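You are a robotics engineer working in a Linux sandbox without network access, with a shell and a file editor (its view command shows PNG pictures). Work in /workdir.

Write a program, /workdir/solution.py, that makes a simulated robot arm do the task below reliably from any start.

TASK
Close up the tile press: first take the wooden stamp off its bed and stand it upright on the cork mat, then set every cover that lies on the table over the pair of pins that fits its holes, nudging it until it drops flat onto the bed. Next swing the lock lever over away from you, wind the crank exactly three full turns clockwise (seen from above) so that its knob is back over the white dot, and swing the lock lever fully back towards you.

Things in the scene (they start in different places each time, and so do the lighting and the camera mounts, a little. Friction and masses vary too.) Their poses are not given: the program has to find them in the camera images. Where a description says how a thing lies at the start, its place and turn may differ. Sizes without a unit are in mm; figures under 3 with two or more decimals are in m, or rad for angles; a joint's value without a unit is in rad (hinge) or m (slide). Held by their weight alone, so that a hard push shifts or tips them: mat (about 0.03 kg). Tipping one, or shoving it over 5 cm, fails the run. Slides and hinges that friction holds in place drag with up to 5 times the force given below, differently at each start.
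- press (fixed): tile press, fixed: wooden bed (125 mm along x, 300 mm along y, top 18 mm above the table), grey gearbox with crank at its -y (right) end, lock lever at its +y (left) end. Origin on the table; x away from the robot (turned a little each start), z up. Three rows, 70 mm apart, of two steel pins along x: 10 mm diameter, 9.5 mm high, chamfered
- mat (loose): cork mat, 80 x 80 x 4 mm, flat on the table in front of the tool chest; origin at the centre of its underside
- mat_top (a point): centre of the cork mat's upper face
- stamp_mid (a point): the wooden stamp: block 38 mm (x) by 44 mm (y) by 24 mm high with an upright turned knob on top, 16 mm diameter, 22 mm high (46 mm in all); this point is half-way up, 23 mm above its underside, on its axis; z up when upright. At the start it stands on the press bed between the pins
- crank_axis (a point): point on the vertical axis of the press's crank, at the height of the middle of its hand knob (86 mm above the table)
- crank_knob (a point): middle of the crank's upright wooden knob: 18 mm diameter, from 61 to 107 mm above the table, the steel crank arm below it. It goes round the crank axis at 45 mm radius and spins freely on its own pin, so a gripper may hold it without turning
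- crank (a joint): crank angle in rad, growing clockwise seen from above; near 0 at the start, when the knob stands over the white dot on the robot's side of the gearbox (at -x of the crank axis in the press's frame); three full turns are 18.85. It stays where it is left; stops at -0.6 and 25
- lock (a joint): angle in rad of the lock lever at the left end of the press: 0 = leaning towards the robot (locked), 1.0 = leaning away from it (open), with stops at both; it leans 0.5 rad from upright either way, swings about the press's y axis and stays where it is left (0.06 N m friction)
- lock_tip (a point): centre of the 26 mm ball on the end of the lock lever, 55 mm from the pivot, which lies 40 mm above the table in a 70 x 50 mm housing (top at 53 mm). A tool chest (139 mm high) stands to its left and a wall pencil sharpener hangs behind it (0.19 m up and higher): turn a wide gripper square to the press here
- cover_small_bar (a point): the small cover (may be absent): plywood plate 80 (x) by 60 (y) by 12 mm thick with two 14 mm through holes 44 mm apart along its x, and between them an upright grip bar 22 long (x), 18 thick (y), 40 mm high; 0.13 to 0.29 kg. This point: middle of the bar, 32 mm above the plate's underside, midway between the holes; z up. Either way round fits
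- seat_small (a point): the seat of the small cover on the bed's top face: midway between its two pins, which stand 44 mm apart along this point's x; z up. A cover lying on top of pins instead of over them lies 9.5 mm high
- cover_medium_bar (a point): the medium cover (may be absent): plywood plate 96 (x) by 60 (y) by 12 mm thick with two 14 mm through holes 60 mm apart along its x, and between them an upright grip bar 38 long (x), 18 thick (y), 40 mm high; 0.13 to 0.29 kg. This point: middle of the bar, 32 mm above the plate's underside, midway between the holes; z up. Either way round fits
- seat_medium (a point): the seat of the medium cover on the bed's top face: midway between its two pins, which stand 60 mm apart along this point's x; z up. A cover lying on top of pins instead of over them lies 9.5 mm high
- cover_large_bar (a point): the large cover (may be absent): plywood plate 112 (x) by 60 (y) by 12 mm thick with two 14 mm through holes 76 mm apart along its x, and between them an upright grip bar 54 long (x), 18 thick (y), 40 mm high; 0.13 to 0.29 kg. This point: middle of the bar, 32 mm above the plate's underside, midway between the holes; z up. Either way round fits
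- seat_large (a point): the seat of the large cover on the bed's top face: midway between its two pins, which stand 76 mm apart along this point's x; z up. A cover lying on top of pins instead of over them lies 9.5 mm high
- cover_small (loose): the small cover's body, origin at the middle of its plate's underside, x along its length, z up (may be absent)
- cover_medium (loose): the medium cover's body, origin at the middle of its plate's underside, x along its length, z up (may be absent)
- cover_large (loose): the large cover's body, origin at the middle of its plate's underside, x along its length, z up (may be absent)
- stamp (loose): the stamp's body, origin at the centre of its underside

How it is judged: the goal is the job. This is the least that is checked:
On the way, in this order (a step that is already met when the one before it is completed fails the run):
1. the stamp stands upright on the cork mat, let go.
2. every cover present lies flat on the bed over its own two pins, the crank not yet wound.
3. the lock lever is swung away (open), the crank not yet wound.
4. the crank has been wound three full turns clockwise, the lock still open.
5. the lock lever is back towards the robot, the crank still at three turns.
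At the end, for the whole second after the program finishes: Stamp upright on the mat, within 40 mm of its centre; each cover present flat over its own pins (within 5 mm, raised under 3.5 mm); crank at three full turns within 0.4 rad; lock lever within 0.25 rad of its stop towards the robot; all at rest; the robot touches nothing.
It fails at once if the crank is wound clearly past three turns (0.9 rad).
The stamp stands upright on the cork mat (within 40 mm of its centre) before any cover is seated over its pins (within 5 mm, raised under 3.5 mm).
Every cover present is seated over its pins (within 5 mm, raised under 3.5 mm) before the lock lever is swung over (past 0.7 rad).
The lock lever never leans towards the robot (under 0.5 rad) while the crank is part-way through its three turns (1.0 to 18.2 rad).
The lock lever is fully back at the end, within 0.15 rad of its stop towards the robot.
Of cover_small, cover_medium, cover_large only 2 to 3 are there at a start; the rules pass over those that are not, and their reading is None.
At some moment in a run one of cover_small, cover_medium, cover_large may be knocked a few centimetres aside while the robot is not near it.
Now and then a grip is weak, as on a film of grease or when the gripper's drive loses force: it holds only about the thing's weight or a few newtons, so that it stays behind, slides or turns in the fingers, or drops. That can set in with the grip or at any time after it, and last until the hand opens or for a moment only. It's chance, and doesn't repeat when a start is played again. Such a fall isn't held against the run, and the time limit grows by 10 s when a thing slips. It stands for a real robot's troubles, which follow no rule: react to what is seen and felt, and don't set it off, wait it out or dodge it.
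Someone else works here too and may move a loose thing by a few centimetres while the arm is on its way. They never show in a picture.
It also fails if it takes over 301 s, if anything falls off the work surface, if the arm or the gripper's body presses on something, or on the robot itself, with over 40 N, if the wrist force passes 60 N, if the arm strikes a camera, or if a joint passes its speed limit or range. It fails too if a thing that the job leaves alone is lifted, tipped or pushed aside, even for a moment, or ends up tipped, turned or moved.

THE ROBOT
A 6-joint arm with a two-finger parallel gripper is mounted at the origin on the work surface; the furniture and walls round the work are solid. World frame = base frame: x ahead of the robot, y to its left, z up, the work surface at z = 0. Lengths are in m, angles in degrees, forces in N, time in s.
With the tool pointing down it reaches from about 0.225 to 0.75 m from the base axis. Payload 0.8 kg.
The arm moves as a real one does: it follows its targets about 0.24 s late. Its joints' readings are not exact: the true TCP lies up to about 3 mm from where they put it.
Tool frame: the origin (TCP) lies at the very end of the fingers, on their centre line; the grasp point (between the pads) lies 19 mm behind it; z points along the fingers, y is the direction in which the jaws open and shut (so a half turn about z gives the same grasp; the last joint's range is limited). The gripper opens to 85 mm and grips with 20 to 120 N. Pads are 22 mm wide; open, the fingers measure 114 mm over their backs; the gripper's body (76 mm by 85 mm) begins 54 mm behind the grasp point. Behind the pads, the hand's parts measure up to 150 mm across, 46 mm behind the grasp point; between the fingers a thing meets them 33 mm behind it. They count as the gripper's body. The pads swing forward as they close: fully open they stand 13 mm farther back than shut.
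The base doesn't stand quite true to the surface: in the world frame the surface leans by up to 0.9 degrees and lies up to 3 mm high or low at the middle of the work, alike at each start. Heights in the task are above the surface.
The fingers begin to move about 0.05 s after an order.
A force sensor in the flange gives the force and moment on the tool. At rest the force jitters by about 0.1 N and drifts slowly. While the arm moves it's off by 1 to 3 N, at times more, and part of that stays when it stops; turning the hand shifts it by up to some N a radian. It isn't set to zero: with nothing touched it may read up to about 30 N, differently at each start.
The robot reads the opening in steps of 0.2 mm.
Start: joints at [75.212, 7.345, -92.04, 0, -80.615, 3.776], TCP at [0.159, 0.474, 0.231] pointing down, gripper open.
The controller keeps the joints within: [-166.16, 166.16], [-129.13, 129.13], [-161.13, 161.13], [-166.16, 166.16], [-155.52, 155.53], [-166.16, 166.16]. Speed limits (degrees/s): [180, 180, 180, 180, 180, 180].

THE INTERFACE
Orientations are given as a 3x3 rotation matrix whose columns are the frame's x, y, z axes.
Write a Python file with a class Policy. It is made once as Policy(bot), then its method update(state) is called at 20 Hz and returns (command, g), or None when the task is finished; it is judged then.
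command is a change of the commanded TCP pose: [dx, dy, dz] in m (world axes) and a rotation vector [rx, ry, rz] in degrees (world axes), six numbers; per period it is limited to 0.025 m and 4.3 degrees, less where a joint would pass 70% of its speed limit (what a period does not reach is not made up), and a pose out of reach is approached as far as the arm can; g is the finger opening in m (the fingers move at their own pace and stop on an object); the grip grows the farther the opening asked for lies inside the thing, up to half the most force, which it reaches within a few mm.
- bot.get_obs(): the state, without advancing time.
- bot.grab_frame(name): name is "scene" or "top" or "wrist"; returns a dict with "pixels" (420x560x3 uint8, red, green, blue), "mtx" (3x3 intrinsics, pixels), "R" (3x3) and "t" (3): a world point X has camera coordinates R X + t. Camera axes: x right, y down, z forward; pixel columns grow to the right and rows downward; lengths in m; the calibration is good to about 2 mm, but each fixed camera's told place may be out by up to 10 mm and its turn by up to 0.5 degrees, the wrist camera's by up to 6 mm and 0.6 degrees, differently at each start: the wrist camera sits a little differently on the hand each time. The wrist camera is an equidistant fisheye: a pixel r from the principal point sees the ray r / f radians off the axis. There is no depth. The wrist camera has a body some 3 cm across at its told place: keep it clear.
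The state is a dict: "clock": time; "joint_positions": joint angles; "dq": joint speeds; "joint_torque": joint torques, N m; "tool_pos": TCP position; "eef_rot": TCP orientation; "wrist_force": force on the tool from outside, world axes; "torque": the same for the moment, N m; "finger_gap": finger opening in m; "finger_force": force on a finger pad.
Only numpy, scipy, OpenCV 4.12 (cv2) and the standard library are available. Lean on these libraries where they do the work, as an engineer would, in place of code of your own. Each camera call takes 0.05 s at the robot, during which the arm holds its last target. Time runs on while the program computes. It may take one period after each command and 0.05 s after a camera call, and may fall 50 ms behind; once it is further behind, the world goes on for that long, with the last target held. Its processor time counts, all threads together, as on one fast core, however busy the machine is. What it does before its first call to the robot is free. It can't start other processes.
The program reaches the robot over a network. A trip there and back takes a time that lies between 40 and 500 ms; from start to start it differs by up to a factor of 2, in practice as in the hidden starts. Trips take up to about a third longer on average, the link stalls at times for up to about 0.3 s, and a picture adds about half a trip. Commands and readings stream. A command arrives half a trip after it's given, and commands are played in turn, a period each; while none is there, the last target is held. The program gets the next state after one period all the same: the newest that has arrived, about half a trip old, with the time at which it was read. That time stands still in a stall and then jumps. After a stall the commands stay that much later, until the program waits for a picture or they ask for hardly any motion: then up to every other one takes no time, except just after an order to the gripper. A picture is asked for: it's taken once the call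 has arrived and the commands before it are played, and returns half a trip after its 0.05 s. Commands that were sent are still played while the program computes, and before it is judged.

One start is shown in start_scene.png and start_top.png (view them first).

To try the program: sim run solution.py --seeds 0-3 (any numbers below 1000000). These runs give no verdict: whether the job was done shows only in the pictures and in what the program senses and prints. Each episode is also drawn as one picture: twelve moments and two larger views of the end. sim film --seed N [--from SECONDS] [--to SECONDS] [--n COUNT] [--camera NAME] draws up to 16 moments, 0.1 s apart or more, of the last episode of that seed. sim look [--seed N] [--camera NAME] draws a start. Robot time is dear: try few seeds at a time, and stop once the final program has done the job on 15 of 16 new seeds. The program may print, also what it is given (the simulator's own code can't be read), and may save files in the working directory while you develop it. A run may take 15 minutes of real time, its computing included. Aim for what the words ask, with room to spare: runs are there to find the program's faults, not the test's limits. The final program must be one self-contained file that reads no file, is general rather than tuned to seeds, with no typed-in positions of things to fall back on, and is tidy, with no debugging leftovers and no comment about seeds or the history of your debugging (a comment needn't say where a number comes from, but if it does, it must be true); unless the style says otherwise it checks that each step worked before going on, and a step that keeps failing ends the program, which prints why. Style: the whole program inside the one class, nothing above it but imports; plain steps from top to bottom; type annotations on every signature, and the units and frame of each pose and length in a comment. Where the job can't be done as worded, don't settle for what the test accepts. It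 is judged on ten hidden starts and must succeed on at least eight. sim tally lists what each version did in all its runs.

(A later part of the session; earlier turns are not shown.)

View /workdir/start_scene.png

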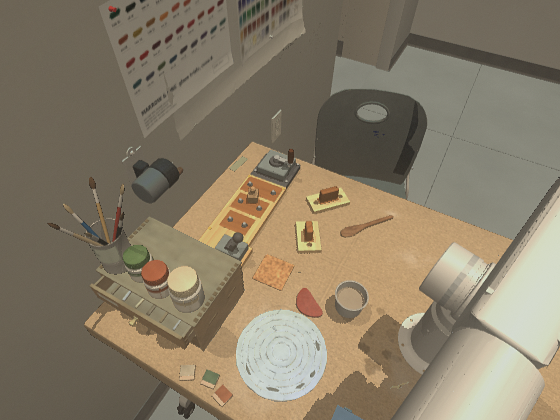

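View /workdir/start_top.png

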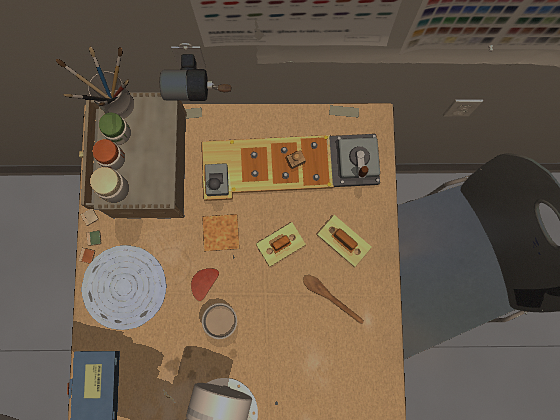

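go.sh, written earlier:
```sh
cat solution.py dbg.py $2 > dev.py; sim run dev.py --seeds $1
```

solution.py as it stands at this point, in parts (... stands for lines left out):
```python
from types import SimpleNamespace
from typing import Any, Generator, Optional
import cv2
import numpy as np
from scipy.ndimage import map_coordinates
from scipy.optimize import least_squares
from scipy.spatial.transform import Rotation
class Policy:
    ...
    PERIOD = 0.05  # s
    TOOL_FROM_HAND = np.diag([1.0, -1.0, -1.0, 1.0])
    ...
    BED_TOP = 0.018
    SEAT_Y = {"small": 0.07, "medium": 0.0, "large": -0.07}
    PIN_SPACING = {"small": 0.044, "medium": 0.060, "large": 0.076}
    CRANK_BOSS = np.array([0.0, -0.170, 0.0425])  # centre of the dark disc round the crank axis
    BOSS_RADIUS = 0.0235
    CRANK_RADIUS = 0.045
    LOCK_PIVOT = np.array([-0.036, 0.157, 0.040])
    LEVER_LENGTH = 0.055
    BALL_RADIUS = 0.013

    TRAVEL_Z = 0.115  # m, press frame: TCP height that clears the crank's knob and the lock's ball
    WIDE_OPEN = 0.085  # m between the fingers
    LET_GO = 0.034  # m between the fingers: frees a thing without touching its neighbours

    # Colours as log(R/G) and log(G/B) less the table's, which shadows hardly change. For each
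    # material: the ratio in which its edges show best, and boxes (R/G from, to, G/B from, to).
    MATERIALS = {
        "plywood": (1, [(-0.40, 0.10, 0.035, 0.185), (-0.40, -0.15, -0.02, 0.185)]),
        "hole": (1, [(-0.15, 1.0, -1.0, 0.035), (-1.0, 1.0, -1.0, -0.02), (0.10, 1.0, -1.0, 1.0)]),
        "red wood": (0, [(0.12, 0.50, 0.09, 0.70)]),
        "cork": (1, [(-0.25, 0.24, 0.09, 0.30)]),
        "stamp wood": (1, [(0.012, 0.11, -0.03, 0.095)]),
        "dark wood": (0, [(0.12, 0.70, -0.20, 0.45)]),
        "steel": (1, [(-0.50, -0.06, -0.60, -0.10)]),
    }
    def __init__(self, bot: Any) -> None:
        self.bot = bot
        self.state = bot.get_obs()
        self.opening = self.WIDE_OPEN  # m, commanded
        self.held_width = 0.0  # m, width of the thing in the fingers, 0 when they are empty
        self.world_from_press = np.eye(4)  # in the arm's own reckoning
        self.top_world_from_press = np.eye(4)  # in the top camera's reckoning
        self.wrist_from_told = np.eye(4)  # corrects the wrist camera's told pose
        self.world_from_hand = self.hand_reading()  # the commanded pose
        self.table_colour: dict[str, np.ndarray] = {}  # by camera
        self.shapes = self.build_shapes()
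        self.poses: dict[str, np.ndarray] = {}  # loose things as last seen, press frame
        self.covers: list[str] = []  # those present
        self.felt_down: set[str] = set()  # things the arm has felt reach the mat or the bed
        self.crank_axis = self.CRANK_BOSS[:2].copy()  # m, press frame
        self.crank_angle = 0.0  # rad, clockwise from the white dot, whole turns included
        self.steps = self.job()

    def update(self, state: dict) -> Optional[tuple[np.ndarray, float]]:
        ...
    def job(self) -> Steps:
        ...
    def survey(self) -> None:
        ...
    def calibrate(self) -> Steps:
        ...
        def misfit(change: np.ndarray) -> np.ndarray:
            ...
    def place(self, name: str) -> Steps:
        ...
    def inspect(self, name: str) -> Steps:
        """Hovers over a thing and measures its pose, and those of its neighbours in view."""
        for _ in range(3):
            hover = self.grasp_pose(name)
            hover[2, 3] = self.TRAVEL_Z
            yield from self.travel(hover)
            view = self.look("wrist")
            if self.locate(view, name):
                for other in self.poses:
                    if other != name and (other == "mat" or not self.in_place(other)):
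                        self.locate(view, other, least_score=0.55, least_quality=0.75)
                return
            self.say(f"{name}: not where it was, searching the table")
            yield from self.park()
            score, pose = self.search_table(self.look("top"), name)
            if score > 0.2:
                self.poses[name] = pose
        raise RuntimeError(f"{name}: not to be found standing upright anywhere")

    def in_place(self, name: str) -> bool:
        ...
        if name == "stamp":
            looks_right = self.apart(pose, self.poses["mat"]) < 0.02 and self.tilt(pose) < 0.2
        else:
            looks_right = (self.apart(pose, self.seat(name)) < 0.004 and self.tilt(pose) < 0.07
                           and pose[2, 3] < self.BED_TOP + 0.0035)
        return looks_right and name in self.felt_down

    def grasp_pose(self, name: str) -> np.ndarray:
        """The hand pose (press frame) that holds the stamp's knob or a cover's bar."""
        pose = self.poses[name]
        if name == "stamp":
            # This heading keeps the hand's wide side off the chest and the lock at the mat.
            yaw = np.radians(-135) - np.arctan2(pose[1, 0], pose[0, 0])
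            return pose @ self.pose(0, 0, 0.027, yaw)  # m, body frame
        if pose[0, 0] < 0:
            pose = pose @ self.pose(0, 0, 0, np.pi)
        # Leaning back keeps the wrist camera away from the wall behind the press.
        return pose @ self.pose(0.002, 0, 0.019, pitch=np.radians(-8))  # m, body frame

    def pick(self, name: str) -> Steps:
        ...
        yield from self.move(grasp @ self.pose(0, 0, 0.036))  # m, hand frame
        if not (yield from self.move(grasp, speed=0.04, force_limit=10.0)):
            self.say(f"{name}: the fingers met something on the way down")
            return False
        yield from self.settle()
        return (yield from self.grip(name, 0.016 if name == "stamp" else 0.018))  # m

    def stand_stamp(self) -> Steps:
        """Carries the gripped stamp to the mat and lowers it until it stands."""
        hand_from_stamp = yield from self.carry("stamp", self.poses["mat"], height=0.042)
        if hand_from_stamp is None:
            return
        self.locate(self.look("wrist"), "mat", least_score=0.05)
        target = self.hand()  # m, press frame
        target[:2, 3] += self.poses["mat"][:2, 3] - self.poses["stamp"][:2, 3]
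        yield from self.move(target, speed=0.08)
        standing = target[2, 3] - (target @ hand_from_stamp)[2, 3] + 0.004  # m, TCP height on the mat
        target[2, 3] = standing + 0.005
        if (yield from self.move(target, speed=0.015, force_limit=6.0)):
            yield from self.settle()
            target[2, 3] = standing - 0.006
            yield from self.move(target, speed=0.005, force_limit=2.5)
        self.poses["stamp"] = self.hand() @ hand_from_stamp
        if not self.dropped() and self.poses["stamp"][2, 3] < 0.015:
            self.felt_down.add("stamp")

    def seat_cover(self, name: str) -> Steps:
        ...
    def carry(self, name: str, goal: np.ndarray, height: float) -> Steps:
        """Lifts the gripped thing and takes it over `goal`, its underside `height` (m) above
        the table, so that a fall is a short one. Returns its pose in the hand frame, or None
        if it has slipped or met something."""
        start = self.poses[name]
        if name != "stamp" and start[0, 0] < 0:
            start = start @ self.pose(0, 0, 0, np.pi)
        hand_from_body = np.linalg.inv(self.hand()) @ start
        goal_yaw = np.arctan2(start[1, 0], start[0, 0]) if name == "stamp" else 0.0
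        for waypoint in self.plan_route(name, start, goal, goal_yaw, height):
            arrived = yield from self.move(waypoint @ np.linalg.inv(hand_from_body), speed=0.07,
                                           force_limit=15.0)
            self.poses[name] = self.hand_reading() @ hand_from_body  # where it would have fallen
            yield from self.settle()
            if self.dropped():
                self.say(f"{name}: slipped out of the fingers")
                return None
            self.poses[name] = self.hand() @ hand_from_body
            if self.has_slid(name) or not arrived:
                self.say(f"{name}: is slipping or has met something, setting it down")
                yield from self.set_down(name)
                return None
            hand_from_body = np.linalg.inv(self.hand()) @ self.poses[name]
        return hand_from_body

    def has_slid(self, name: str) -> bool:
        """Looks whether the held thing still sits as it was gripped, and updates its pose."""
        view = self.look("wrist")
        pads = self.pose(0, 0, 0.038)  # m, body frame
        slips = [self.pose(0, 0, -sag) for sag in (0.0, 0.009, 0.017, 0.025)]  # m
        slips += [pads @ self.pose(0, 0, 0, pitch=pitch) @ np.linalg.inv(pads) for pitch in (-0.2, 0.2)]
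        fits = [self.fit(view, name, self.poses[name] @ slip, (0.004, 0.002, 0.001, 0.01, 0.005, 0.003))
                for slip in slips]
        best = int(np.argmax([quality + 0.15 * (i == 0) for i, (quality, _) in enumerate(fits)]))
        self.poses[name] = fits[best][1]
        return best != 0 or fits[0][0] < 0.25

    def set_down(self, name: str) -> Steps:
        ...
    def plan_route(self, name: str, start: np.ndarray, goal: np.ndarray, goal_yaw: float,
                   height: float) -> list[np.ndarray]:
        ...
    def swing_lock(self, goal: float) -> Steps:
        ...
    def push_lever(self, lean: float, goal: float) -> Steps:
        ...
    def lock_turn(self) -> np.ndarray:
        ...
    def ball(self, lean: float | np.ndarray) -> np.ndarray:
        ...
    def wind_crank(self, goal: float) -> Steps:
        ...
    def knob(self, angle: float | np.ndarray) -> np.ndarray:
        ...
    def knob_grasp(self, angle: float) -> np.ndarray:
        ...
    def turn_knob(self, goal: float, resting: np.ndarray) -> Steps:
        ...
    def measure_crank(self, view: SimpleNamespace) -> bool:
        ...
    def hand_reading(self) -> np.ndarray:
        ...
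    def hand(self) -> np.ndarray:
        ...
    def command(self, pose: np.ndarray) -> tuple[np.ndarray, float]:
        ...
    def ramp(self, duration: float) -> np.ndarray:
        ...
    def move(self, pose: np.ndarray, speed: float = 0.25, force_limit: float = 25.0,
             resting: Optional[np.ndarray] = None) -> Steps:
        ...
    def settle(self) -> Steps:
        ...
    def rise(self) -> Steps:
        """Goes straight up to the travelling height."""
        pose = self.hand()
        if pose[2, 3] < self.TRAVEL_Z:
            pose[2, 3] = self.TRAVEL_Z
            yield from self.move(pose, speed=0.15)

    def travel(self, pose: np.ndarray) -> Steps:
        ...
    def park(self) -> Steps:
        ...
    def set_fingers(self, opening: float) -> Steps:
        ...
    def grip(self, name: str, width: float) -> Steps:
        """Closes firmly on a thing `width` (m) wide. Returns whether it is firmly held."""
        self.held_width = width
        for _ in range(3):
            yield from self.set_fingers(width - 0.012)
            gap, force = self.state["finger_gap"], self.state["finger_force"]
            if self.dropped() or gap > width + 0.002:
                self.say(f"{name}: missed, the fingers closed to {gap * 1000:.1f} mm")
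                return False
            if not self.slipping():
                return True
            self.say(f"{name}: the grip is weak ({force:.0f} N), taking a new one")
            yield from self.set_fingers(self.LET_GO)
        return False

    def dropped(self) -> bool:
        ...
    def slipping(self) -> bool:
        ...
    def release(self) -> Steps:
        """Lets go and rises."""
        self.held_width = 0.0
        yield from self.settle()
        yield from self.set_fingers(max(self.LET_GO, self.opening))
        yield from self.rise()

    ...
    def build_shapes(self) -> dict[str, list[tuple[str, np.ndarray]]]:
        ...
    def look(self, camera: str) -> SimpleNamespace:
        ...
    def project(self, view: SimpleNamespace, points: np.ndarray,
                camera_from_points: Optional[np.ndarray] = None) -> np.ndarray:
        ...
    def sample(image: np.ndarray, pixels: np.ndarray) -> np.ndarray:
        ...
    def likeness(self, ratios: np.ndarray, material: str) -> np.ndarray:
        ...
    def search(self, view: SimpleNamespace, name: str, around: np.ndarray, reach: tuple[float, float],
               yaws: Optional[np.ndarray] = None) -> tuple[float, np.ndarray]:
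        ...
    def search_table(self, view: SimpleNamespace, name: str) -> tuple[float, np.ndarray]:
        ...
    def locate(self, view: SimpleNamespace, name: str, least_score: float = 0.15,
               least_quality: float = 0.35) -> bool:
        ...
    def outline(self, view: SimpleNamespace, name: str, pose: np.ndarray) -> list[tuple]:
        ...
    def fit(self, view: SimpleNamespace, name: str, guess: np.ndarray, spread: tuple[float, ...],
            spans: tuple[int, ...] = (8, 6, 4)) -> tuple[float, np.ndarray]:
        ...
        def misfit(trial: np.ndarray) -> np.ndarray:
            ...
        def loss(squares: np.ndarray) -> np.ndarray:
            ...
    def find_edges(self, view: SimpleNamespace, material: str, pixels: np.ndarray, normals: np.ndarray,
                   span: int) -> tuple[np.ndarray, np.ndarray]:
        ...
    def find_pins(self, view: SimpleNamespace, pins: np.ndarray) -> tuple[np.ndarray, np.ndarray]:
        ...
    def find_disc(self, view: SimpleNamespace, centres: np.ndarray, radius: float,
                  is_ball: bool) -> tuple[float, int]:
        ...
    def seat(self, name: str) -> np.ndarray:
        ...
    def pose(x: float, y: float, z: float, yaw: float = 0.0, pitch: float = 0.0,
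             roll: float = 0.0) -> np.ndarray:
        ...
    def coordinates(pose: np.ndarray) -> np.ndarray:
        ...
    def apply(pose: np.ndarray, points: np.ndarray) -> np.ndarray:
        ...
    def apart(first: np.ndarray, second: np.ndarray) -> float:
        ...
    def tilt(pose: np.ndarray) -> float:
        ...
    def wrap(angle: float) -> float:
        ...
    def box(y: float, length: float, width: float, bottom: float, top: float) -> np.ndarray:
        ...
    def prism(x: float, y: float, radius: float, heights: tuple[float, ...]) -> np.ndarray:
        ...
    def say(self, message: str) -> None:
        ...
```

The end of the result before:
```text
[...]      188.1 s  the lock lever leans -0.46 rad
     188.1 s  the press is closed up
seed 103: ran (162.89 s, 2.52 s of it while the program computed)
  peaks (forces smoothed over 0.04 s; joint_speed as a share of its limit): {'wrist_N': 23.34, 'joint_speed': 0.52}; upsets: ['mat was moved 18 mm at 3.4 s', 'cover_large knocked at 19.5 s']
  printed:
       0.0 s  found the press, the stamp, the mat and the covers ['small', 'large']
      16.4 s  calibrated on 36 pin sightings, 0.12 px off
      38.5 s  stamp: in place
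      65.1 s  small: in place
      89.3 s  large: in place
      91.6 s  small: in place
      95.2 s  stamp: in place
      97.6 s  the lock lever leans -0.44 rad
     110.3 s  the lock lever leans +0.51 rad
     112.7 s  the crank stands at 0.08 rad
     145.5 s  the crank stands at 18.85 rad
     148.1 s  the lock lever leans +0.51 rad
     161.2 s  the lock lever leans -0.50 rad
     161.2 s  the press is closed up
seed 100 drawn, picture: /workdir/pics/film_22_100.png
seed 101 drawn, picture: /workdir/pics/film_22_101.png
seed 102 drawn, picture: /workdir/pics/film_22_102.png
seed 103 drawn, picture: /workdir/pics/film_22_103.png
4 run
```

```bash
cd /workdir; sim film --seed 102 --from 86 --to 98 --n 6 --camera wrist; sim film --seed 102 --from 0 --to 89.2 --n 4 --camera top
```

```text
picture: /workdir/pics/part_0_102.png
picture: /workdir/pics/part_1_102.png
```

View /workdir/pics/part_0_102.png

View /workdir/pics/part_1_102.png

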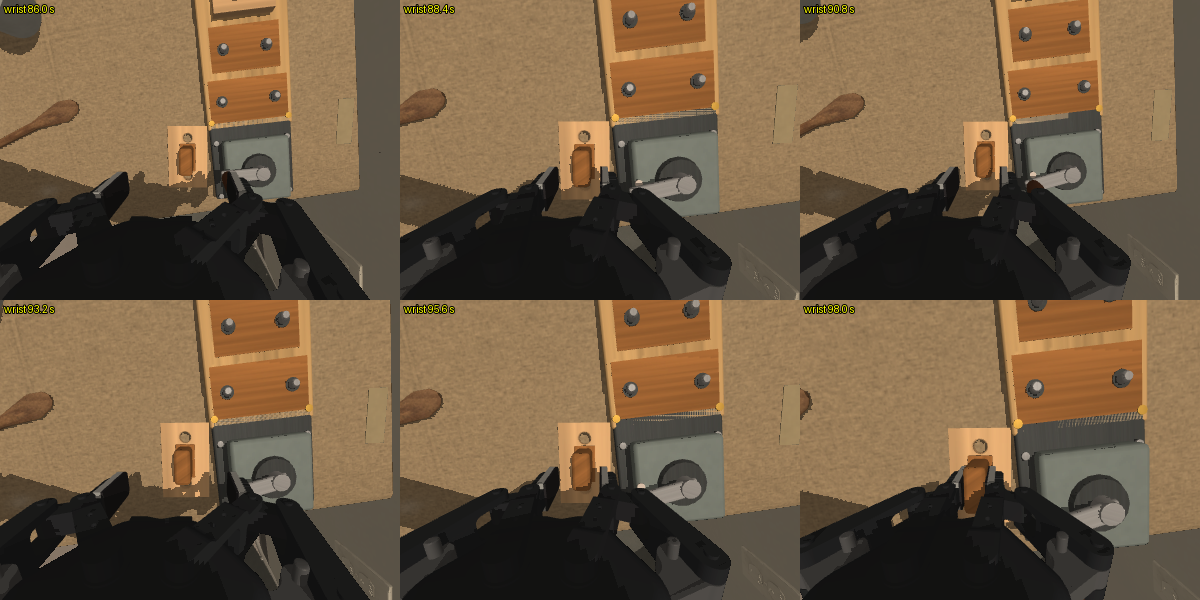

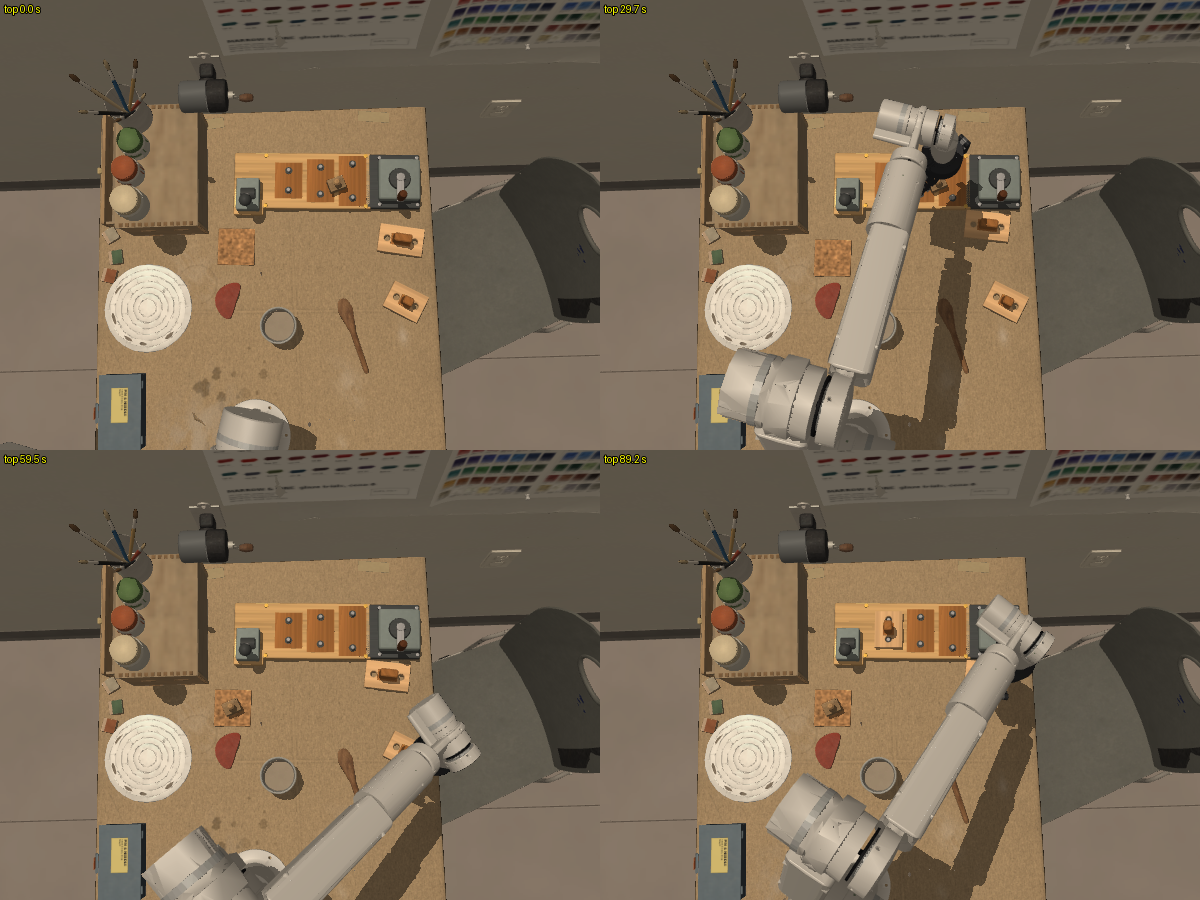

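```bash
cd /workdir; python3 - <<'E'
s=open('solution.py').read()
def rep(a,b):
    global s
    assert a in s,a
    s=s.replace(a,b)
a=s.index('    def grasp_pose('); b=s.index('    def stand_stamp(')
s=s[:a]+'''    def grasp_pose(self, name: str, endways: bool) -> np.ndarray:
        """The hand pose (press frame) that holds the stamp's knob, or a cover's bar by its
        sides or its ends."""
        pose = self.poses[name]
        if name == "stamp":
            # This heading keeps the hand's wide side off the chest and the lock at the mat.
            yaw = np.radians(-135) - np.arctan2(pose[1, 0], pose[0, 0])
            return pose @ self.pose(0, 0, 0.027, yaw)  # m, body frame
        if endways:
            pose = pose @ self.pose(0, 0, 0.005, -np.pi / 2)  # m, body frame
        if pose[0, 0] < 0:
            pose = pose @ self.pose(0, 0, 0, np.pi)
        # Leaning back keeps the wrist camera away from the wall behind the press.
        return pose @ self.pose(0.002, 0, 0.019, pitch=np.radians(-8))  # m, body frame

    def needs_endways(self, name: str) -> bool:
        """Whether a cover lies so near the crank's knob or the lock's ball that the hand has
        more room gripping its bar by the ends."""
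        tops = np.array([(*self.knob(0.0), 0.107), (*self.ball(-0.45)[:2], 0.1)])  # m, press frame
        # Half sizes along x and y of the finger links and of the gripper's body: m, hand frame.
        half_sizes = np.array([(0.022, 0.07), (0.036, 0.043)])
        room = []  # m
        for endways in (False, True):
            offsets = np.abs(self.apply(np.linalg.inv(self.grasp_pose(name, endways)), tops)[:, None, :2])
            room.append((offsets - half_sizes).max(axis=-1).min() - self.BALL_RADIUS)
        return room[0] < min(0.003, room[1])

    def pick(self, name: str) -> Steps:
        """Grips a thing after a last look from just above it. Returns whether it is held."""
        self.felt_down.discard(name)
        endways = self.needs_endways(name)
        width = 0.016 if name == "stamp" else self.PIN_SPACING[name] - 0.022 if endways else 0.018  # m
        if endways:
            self.say(f"{name}: lies close to the press, gripping its bar by the ends")
        before = self.grasp_pose(name, endways)
        yield from self.move(before @ self.pose(0, 0, 0.04), speed=0.12)  # m, hand frame
        yield from self.settle()
        seen = self.locate(self.look("wrist"), name)
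        grasp = self.grasp_pose(name, endways)
        if grasp[:3, 0] @ before[:3, 0] < -0.97:  # the same grasp, half a turn round
            grasp = self.poses[name] @ self.pose(0, 0, 0, np.pi) @ np.linalg.inv(self.poses[name]) @ grasp
        if not seen or self.apart(grasp, before) > 0.01 or grasp[:3, 0] @ before[:3, 0] < 0.97:
            self.say(f"{name}: has moved")
            return False
        yield from self.set_fingers(width + 0.02)
        yield from self.move(grasp @ self.pose(0, 0, 0.036))  # m, hand frame
        if not (yield from self.move(grasp, speed=0.04, force_limit=10.0)):
            self.say(f"{name}: the fingers met something on the way down")
            return False
        yield from self.settle()
        return (yield from self.grip(name, width))

'''+s[b:]
rep("        if grasp[:3, 0] @ before[:3, 0] < -0.97:","        if grasp[:3, 1] @ before[:3, 1] < 0:")
rep("            hover = self.grasp_pose(name)\n","            hover = self.grasp_pose(name, self.needs_endways(name))\n")
rep('''            if self.locate(view, name):
                for other''','''            if self.locate(view, name):
                for other''')
rep('''        before = self.grasp_pose(name, endways)
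''','''        before = self.grasp_pose(name, endways)
        if self.apart(before, self.hand()) > 0.02 or before[:3, 1] @ self.hand()[:3, 1] < 0.9:
            yield from self.travel(self.at_travel_height(before))
''')
rep('''            hover = self.grasp_pose(name, self.needs_endways(name))
            hover[2, 3] = self.TRAVEL_Z
            yield from self.travel(hover)
''','''            yield from self.travel(self.at_travel_height(self.grasp_pose(name, self.needs_endways(name))))
''')
rep('''        pose = self.hand()
        if pose[2, 3] < self.TRAVEL_Z:
            pose[2, 3] = self.TRAVEL_Z
            yield from self.move(pose, speed=0.15)
''','''        if self.hand()[2, 3] < self.TRAVEL_Z:
            yield from self.move(self.at_travel_height(self.hand()), speed=0.15)

    def at_travel_height(self, pose: np.ndarray) -> np.ndarray:
        """A hand pose (press frame) raised to the travelling height."""
        return self.pose(0, 0, self.TRAVEL_Z - pose[2, 3]) @ pose
''')
rep("if self.hand()[2, 3] < self.TRAVEL_Z:","if self.hand()[2, 3] < self.TRAVEL_Z - 0.001:")
rep('''        if name != "stamp" and start[0, 0] < 0:
''','''        # Either way round fits: take the one that points a cover's x along the hand's +x or +y.
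        if name != "stamp" and start[:3, 0] @ self.hand()[:3, :2].sum(axis=1) < 0:
''')
rep('''        pads = self.pose(0, 0, 0.038)  # m, body frame
        slips = [self.pose(0, 0, -sag) for sag in (0.0, 0.009, 0.017, 0.025)]  # m
''','''        pads = self.hand() @ self.pose(0, 0, 0.019)  # m, hand frame
        slips = [self.pose(0, 0, -sag) for sag in (0.0, 0.009, 0.017, 0.025)]  # m, press frame
''')
rep("self.poses[name] @ slip, (0.004, 0.002, 0.001, 0.01, 0.005, 0.003))","slip @ self.poses[name], (0.003, 0.003, 0.001, 0.015, 0.004, 0.004))")
rep("    LET_GO = 0.034  # m between the fingers: frees a thing without touching its neighbours\n","")
rep('''        self.world_from_press = np.eye(4)  # in the arm''','''        self.let_go = 0.0  # m, opening that frees the thing gripped without touching its neighbours
        self.world_from_press = np.eye(4)  # in the arm''')
rep("        self.held_width = width\n","        self.held_width, self.let_go = width, width + 0.016\n")
rep("self.LET_GO","self.let_go")
rep('''        yield from self.set_fingers(max(self.let_go, self.opening))
''','''        yield from self.set_fingers(max(self.let_go, self.opening))
        self.let_go = 0.0
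''')
open('solution.py','w').write(s)
E
cat > x2.py <<'E'
    def swing_lock(s,g):
        raise RuntimeError('test ends'); yield
    def needs_endways(s,n):
        r=super().needs_endways(n)
        return r or (FORCE and n!='stamp' and n not in s.felt_down)
E
sed 's/FORCE/False/' x2.py > x3.py; sh go.sh 102 x3.py; sed 's/FORCE/True/' x2.py > x3.py; sh go.sh 103 x3.py; for t in 18 19; do cat data/r$t/log.txt | grep -v search | awk '$3!="fit" || $2!=p; {p=$2}' | tail -22 | cut -c1-130; done
```

```text
seed 102: ran (116.4 s, 3.32 s of it while the program computed)
  peaks (forces smoothed over 0.04 s; joint_speed as a share of its limit): {'wrist_N': 19.09, 'joint_speed': 0.56}; upsets: ['mat was moved 26 mm at 4.2 s', 'cover_medium knocked at 9.1 s']
  printed:
    tag 18
       0.0 s  found the press, the stamp, the mat and the covers ['small', 'medium']
      17.6 s  calibrated on 36 pin sightings, 0.15 px off
      42.0 s  stamp: in place
      53.0 s  small: is slipping or has met something, setting it down
      82.0 s  small: in place
      84.5 s  medium: lies close to the press, gripping its bar by the ends
     109.2 s  medium: in place
     111.0 s  small: in place
     114.5 s  stamp: in place
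    Giving up: test ends
seed 102 drawn, picture: /workdir/pics/film_23_102.png
1 run
seed 103: ran (103.92 s, 2.51 s of it while the program computed)
  peaks (forces smoothed over 0.04 s; joint_speed as a share of its limit): {'wrist_N': 14.43, 'joint_speed': 0.44}; upsets: ['mat was moved 18 mm at 3.3 s', 'cover_large knocked at 19.5 s']
  printed:
    tag 19
       0.0 s  found the press, the stamp, the mat and the covers ['small', 'large']
      16.4 s  calibrated on 36 pin sightings, 0.14 px off
      38.6 s  stamp: in place
      41.3 s  small: lies close to the press, gripping its bar by the ends
      69.9 s  small: in place
      72.2 s  large: lies close to the press, gripping its bar by the ends
      96.7 s  large: in place
      98.6 s  small: in place
     102.2 s  stamp: in place
    Giving up: test ends
seed 103 drawn, picture: /workdir/pics/film_24_103.png
1 run
53.0 #17 == small: is slipping or has met something, setting it down
56.8 #18 fit small 0.93 [-260.2 -184.    -0.1   62.9    0.    -0. ] from [-260. -184.    0.   60.    0.    0.]
58.9 #19 fit small 0.9 [-260.1 -183.9   -0.3   62.8    0.     0. ] from [-260.2 -184.     0.    60.     0.     0. ]
64.2 #20 fit small 0.85 [-260.2 -183.7   45.4   62.8    0.     0.1] from [-260.1 -183.9   46.    62.8    0.     0. ]
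66.4 #21 fit small 0.86 [-223.1 -151.2   45.7   62.8    0.     0.1] from [-222.9 -151.1   46.    62.8    0.     0. ]
72.4 #22 fit small 0.89 [ 0.  69.8 45.6  0.1  0.   0.1] from [ 0. 70. 46. -0.  0.  0.]
79.0 #22 stopped [ 2.2 69.9 36.5 -0.1 -8.1 -0.2] to [ 2.  69.9 33.4 -0.2 -8.  -0.2]
82.0 #23 fit small 0.93 [ 0.4 70.1 17.6 -0.6  0.  -0. ] from [ 0. 70. 18.  0.  0.  0.]
82.0 #23 == small: in place
84.5 #24 fit medium 0.9 [ -96.5 -145.9   -0.1   83.7   -0.     0. ] from [ -98.3 -144.4    0.    82.5    0.     0. ]
84.5 #24 == medium: lies close to the press, gripping its bar by the ends
86.5 #25 fit medium 0.88 [ -96.3 -146.    -0.4   83.7   -0.     0. ] from [ -96.5 -143.9    0.    82.5    0.     0. ]
91.8 #26 fit medium 0.64 [ -96.  -145.5   45.5   83.5    0.     0.2] from [ -96.3 -146.    46.    83.7    0.     0. ]
95.2 #27 fit medium 0.7 [-68.8 -31.8  45.8  41.9  -0.    0.1] from [-68.8 -31.8  46.   41.8   0.   -0. ]
97.9 #28 fit medium 0.67 [ 0.1  0.1 45.8  0.1  0.   0.1] from [ 0.  0. 46.  0.  0.  0.]
104.5 #28 stopped [ -0.5  -1.8  41.9 -90.   -8.5   0. ] to [ -0.6  -1.7  37.8 -90.   -8.4   0.1]
109.2 #29 fit medium 0.94 [-0.4  0.5 17.6 -0.2  0.  -0. ] from [ 0.  0. 18.  0.  0.  0.]
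109.2 #29 == medium: in place
111.0 #30 fit small 0.92 [ 0.4 70.  17.6 -0.5  0.  -0. ] from [ 0. 70. 18.  0.  0.  0.]
111.0 #30 == small: in place
114.5 #31 fit stamp 0.98 [-170.5  189.2    0.2  -68.5   -0.     0. ] from [-170.6  189.2    0.   -67.5    0.     0. ]
114.5 #31 == stamp: in place
41.3 #15 fit small 0.95 [-159.9 -150.1   -0.1   -3.3   -0.     0. ] from [-160. -150.    0.    0.    0.    0.]
41.3 #15 == small: lies close to the press, gripping its bar by the ends
46.9 #16 fit small 0.88 [-160.1 -150.    -0.3   -3.3    0.    -0. ] from [-161.9 -150.1    0.     0.     0.     0. ]
52.2 #17 fit small 0.64 [-160.3 -149.8   45.6  176.5   -0.     0. ] from [-160.1 -150.    46.   176.7    0.     0. ]
56.1 #18 fit small 0.62 [-68.7 -12.   45.8  88.5  -0.    0. ] from [-68.6 -12.   46.   88.4   0.    0. ]
59.2 #19 fit small 0.62 [ 0.2 70.  46.  -0.1  0.   0.1] from [ 0. 70. 46.  0.  0.  0.]
65.5 #19 stopped [ -0.2  67.9  41.2 -89.8  -8.2  -0.1] to [ -0.4  68.   37.5 -89.8  -8.2  -0.1]
69.9 #20 fit small 0.89 [ 0.3 70.1 17.6 -0.5  0.  -0. ] from [ 0. 70. 18.  0.  0.  0.]
69.9 #20 == small: in place
72.2 #21 fit large 0.9 [-173.5  -45.3   -0.2   54.6    0.     0. ] from [-174.8  -45.2    0.    52.5    0.     0. ]
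72.2 #21 == large: lies close to the press, gripping its bar by the ends
75.4 #22 fit large 0.92 [-173.4  -45.4   -0.8   54.7   -0.     0. ] from [-173.5  -43.3    0.    52.5    0.     0. ]
80.5 #23 fit large 0.71 [-173.3  -45.3   45.1   54.8    0.     0.2] from [-173.4  -45.4   46.    54.7    0.     0. ]
82.6 #24 fit large 0.82 [-148.7  -49.2   45.7   27.2    0.     0.2] from [-148.6  -49.2   46.    27.4    0.     0. ]
86.2 #25 fit large 0.81 [  0.2 -69.9  45.9   0.4   0.    0.2] from [  0. -70.  46.   0.   0.   0.]
92.4 #25 stopped [ -0.1 -72.1  42.3 -90.2  -8.7   0.1] to [ -0.4 -71.9  38.3 -90.2  -8.6   0.1]
96.7 #26 fit large 0.92 [ -0.1 -69.8  17.6  -0.6   0.    0. ] from [  0. -70.  18.   0.   0.   0.]
96.7 #26 == large: in place
98.6 #27 fit small 0.9 [ 0.3 70.  17.6 -0.3  0.  -0. ] from [ 0. 70. 18.  0.  0.  0.]
98.6 #27 == small: in place
102.2 #28 fit stamp 0.93 [-136.7  109.3    0.    31.    -0.     0. ] from [-136.8  109.3    0.    37.5    0.     0. ]
102.2 #28 == stamp: in place
```

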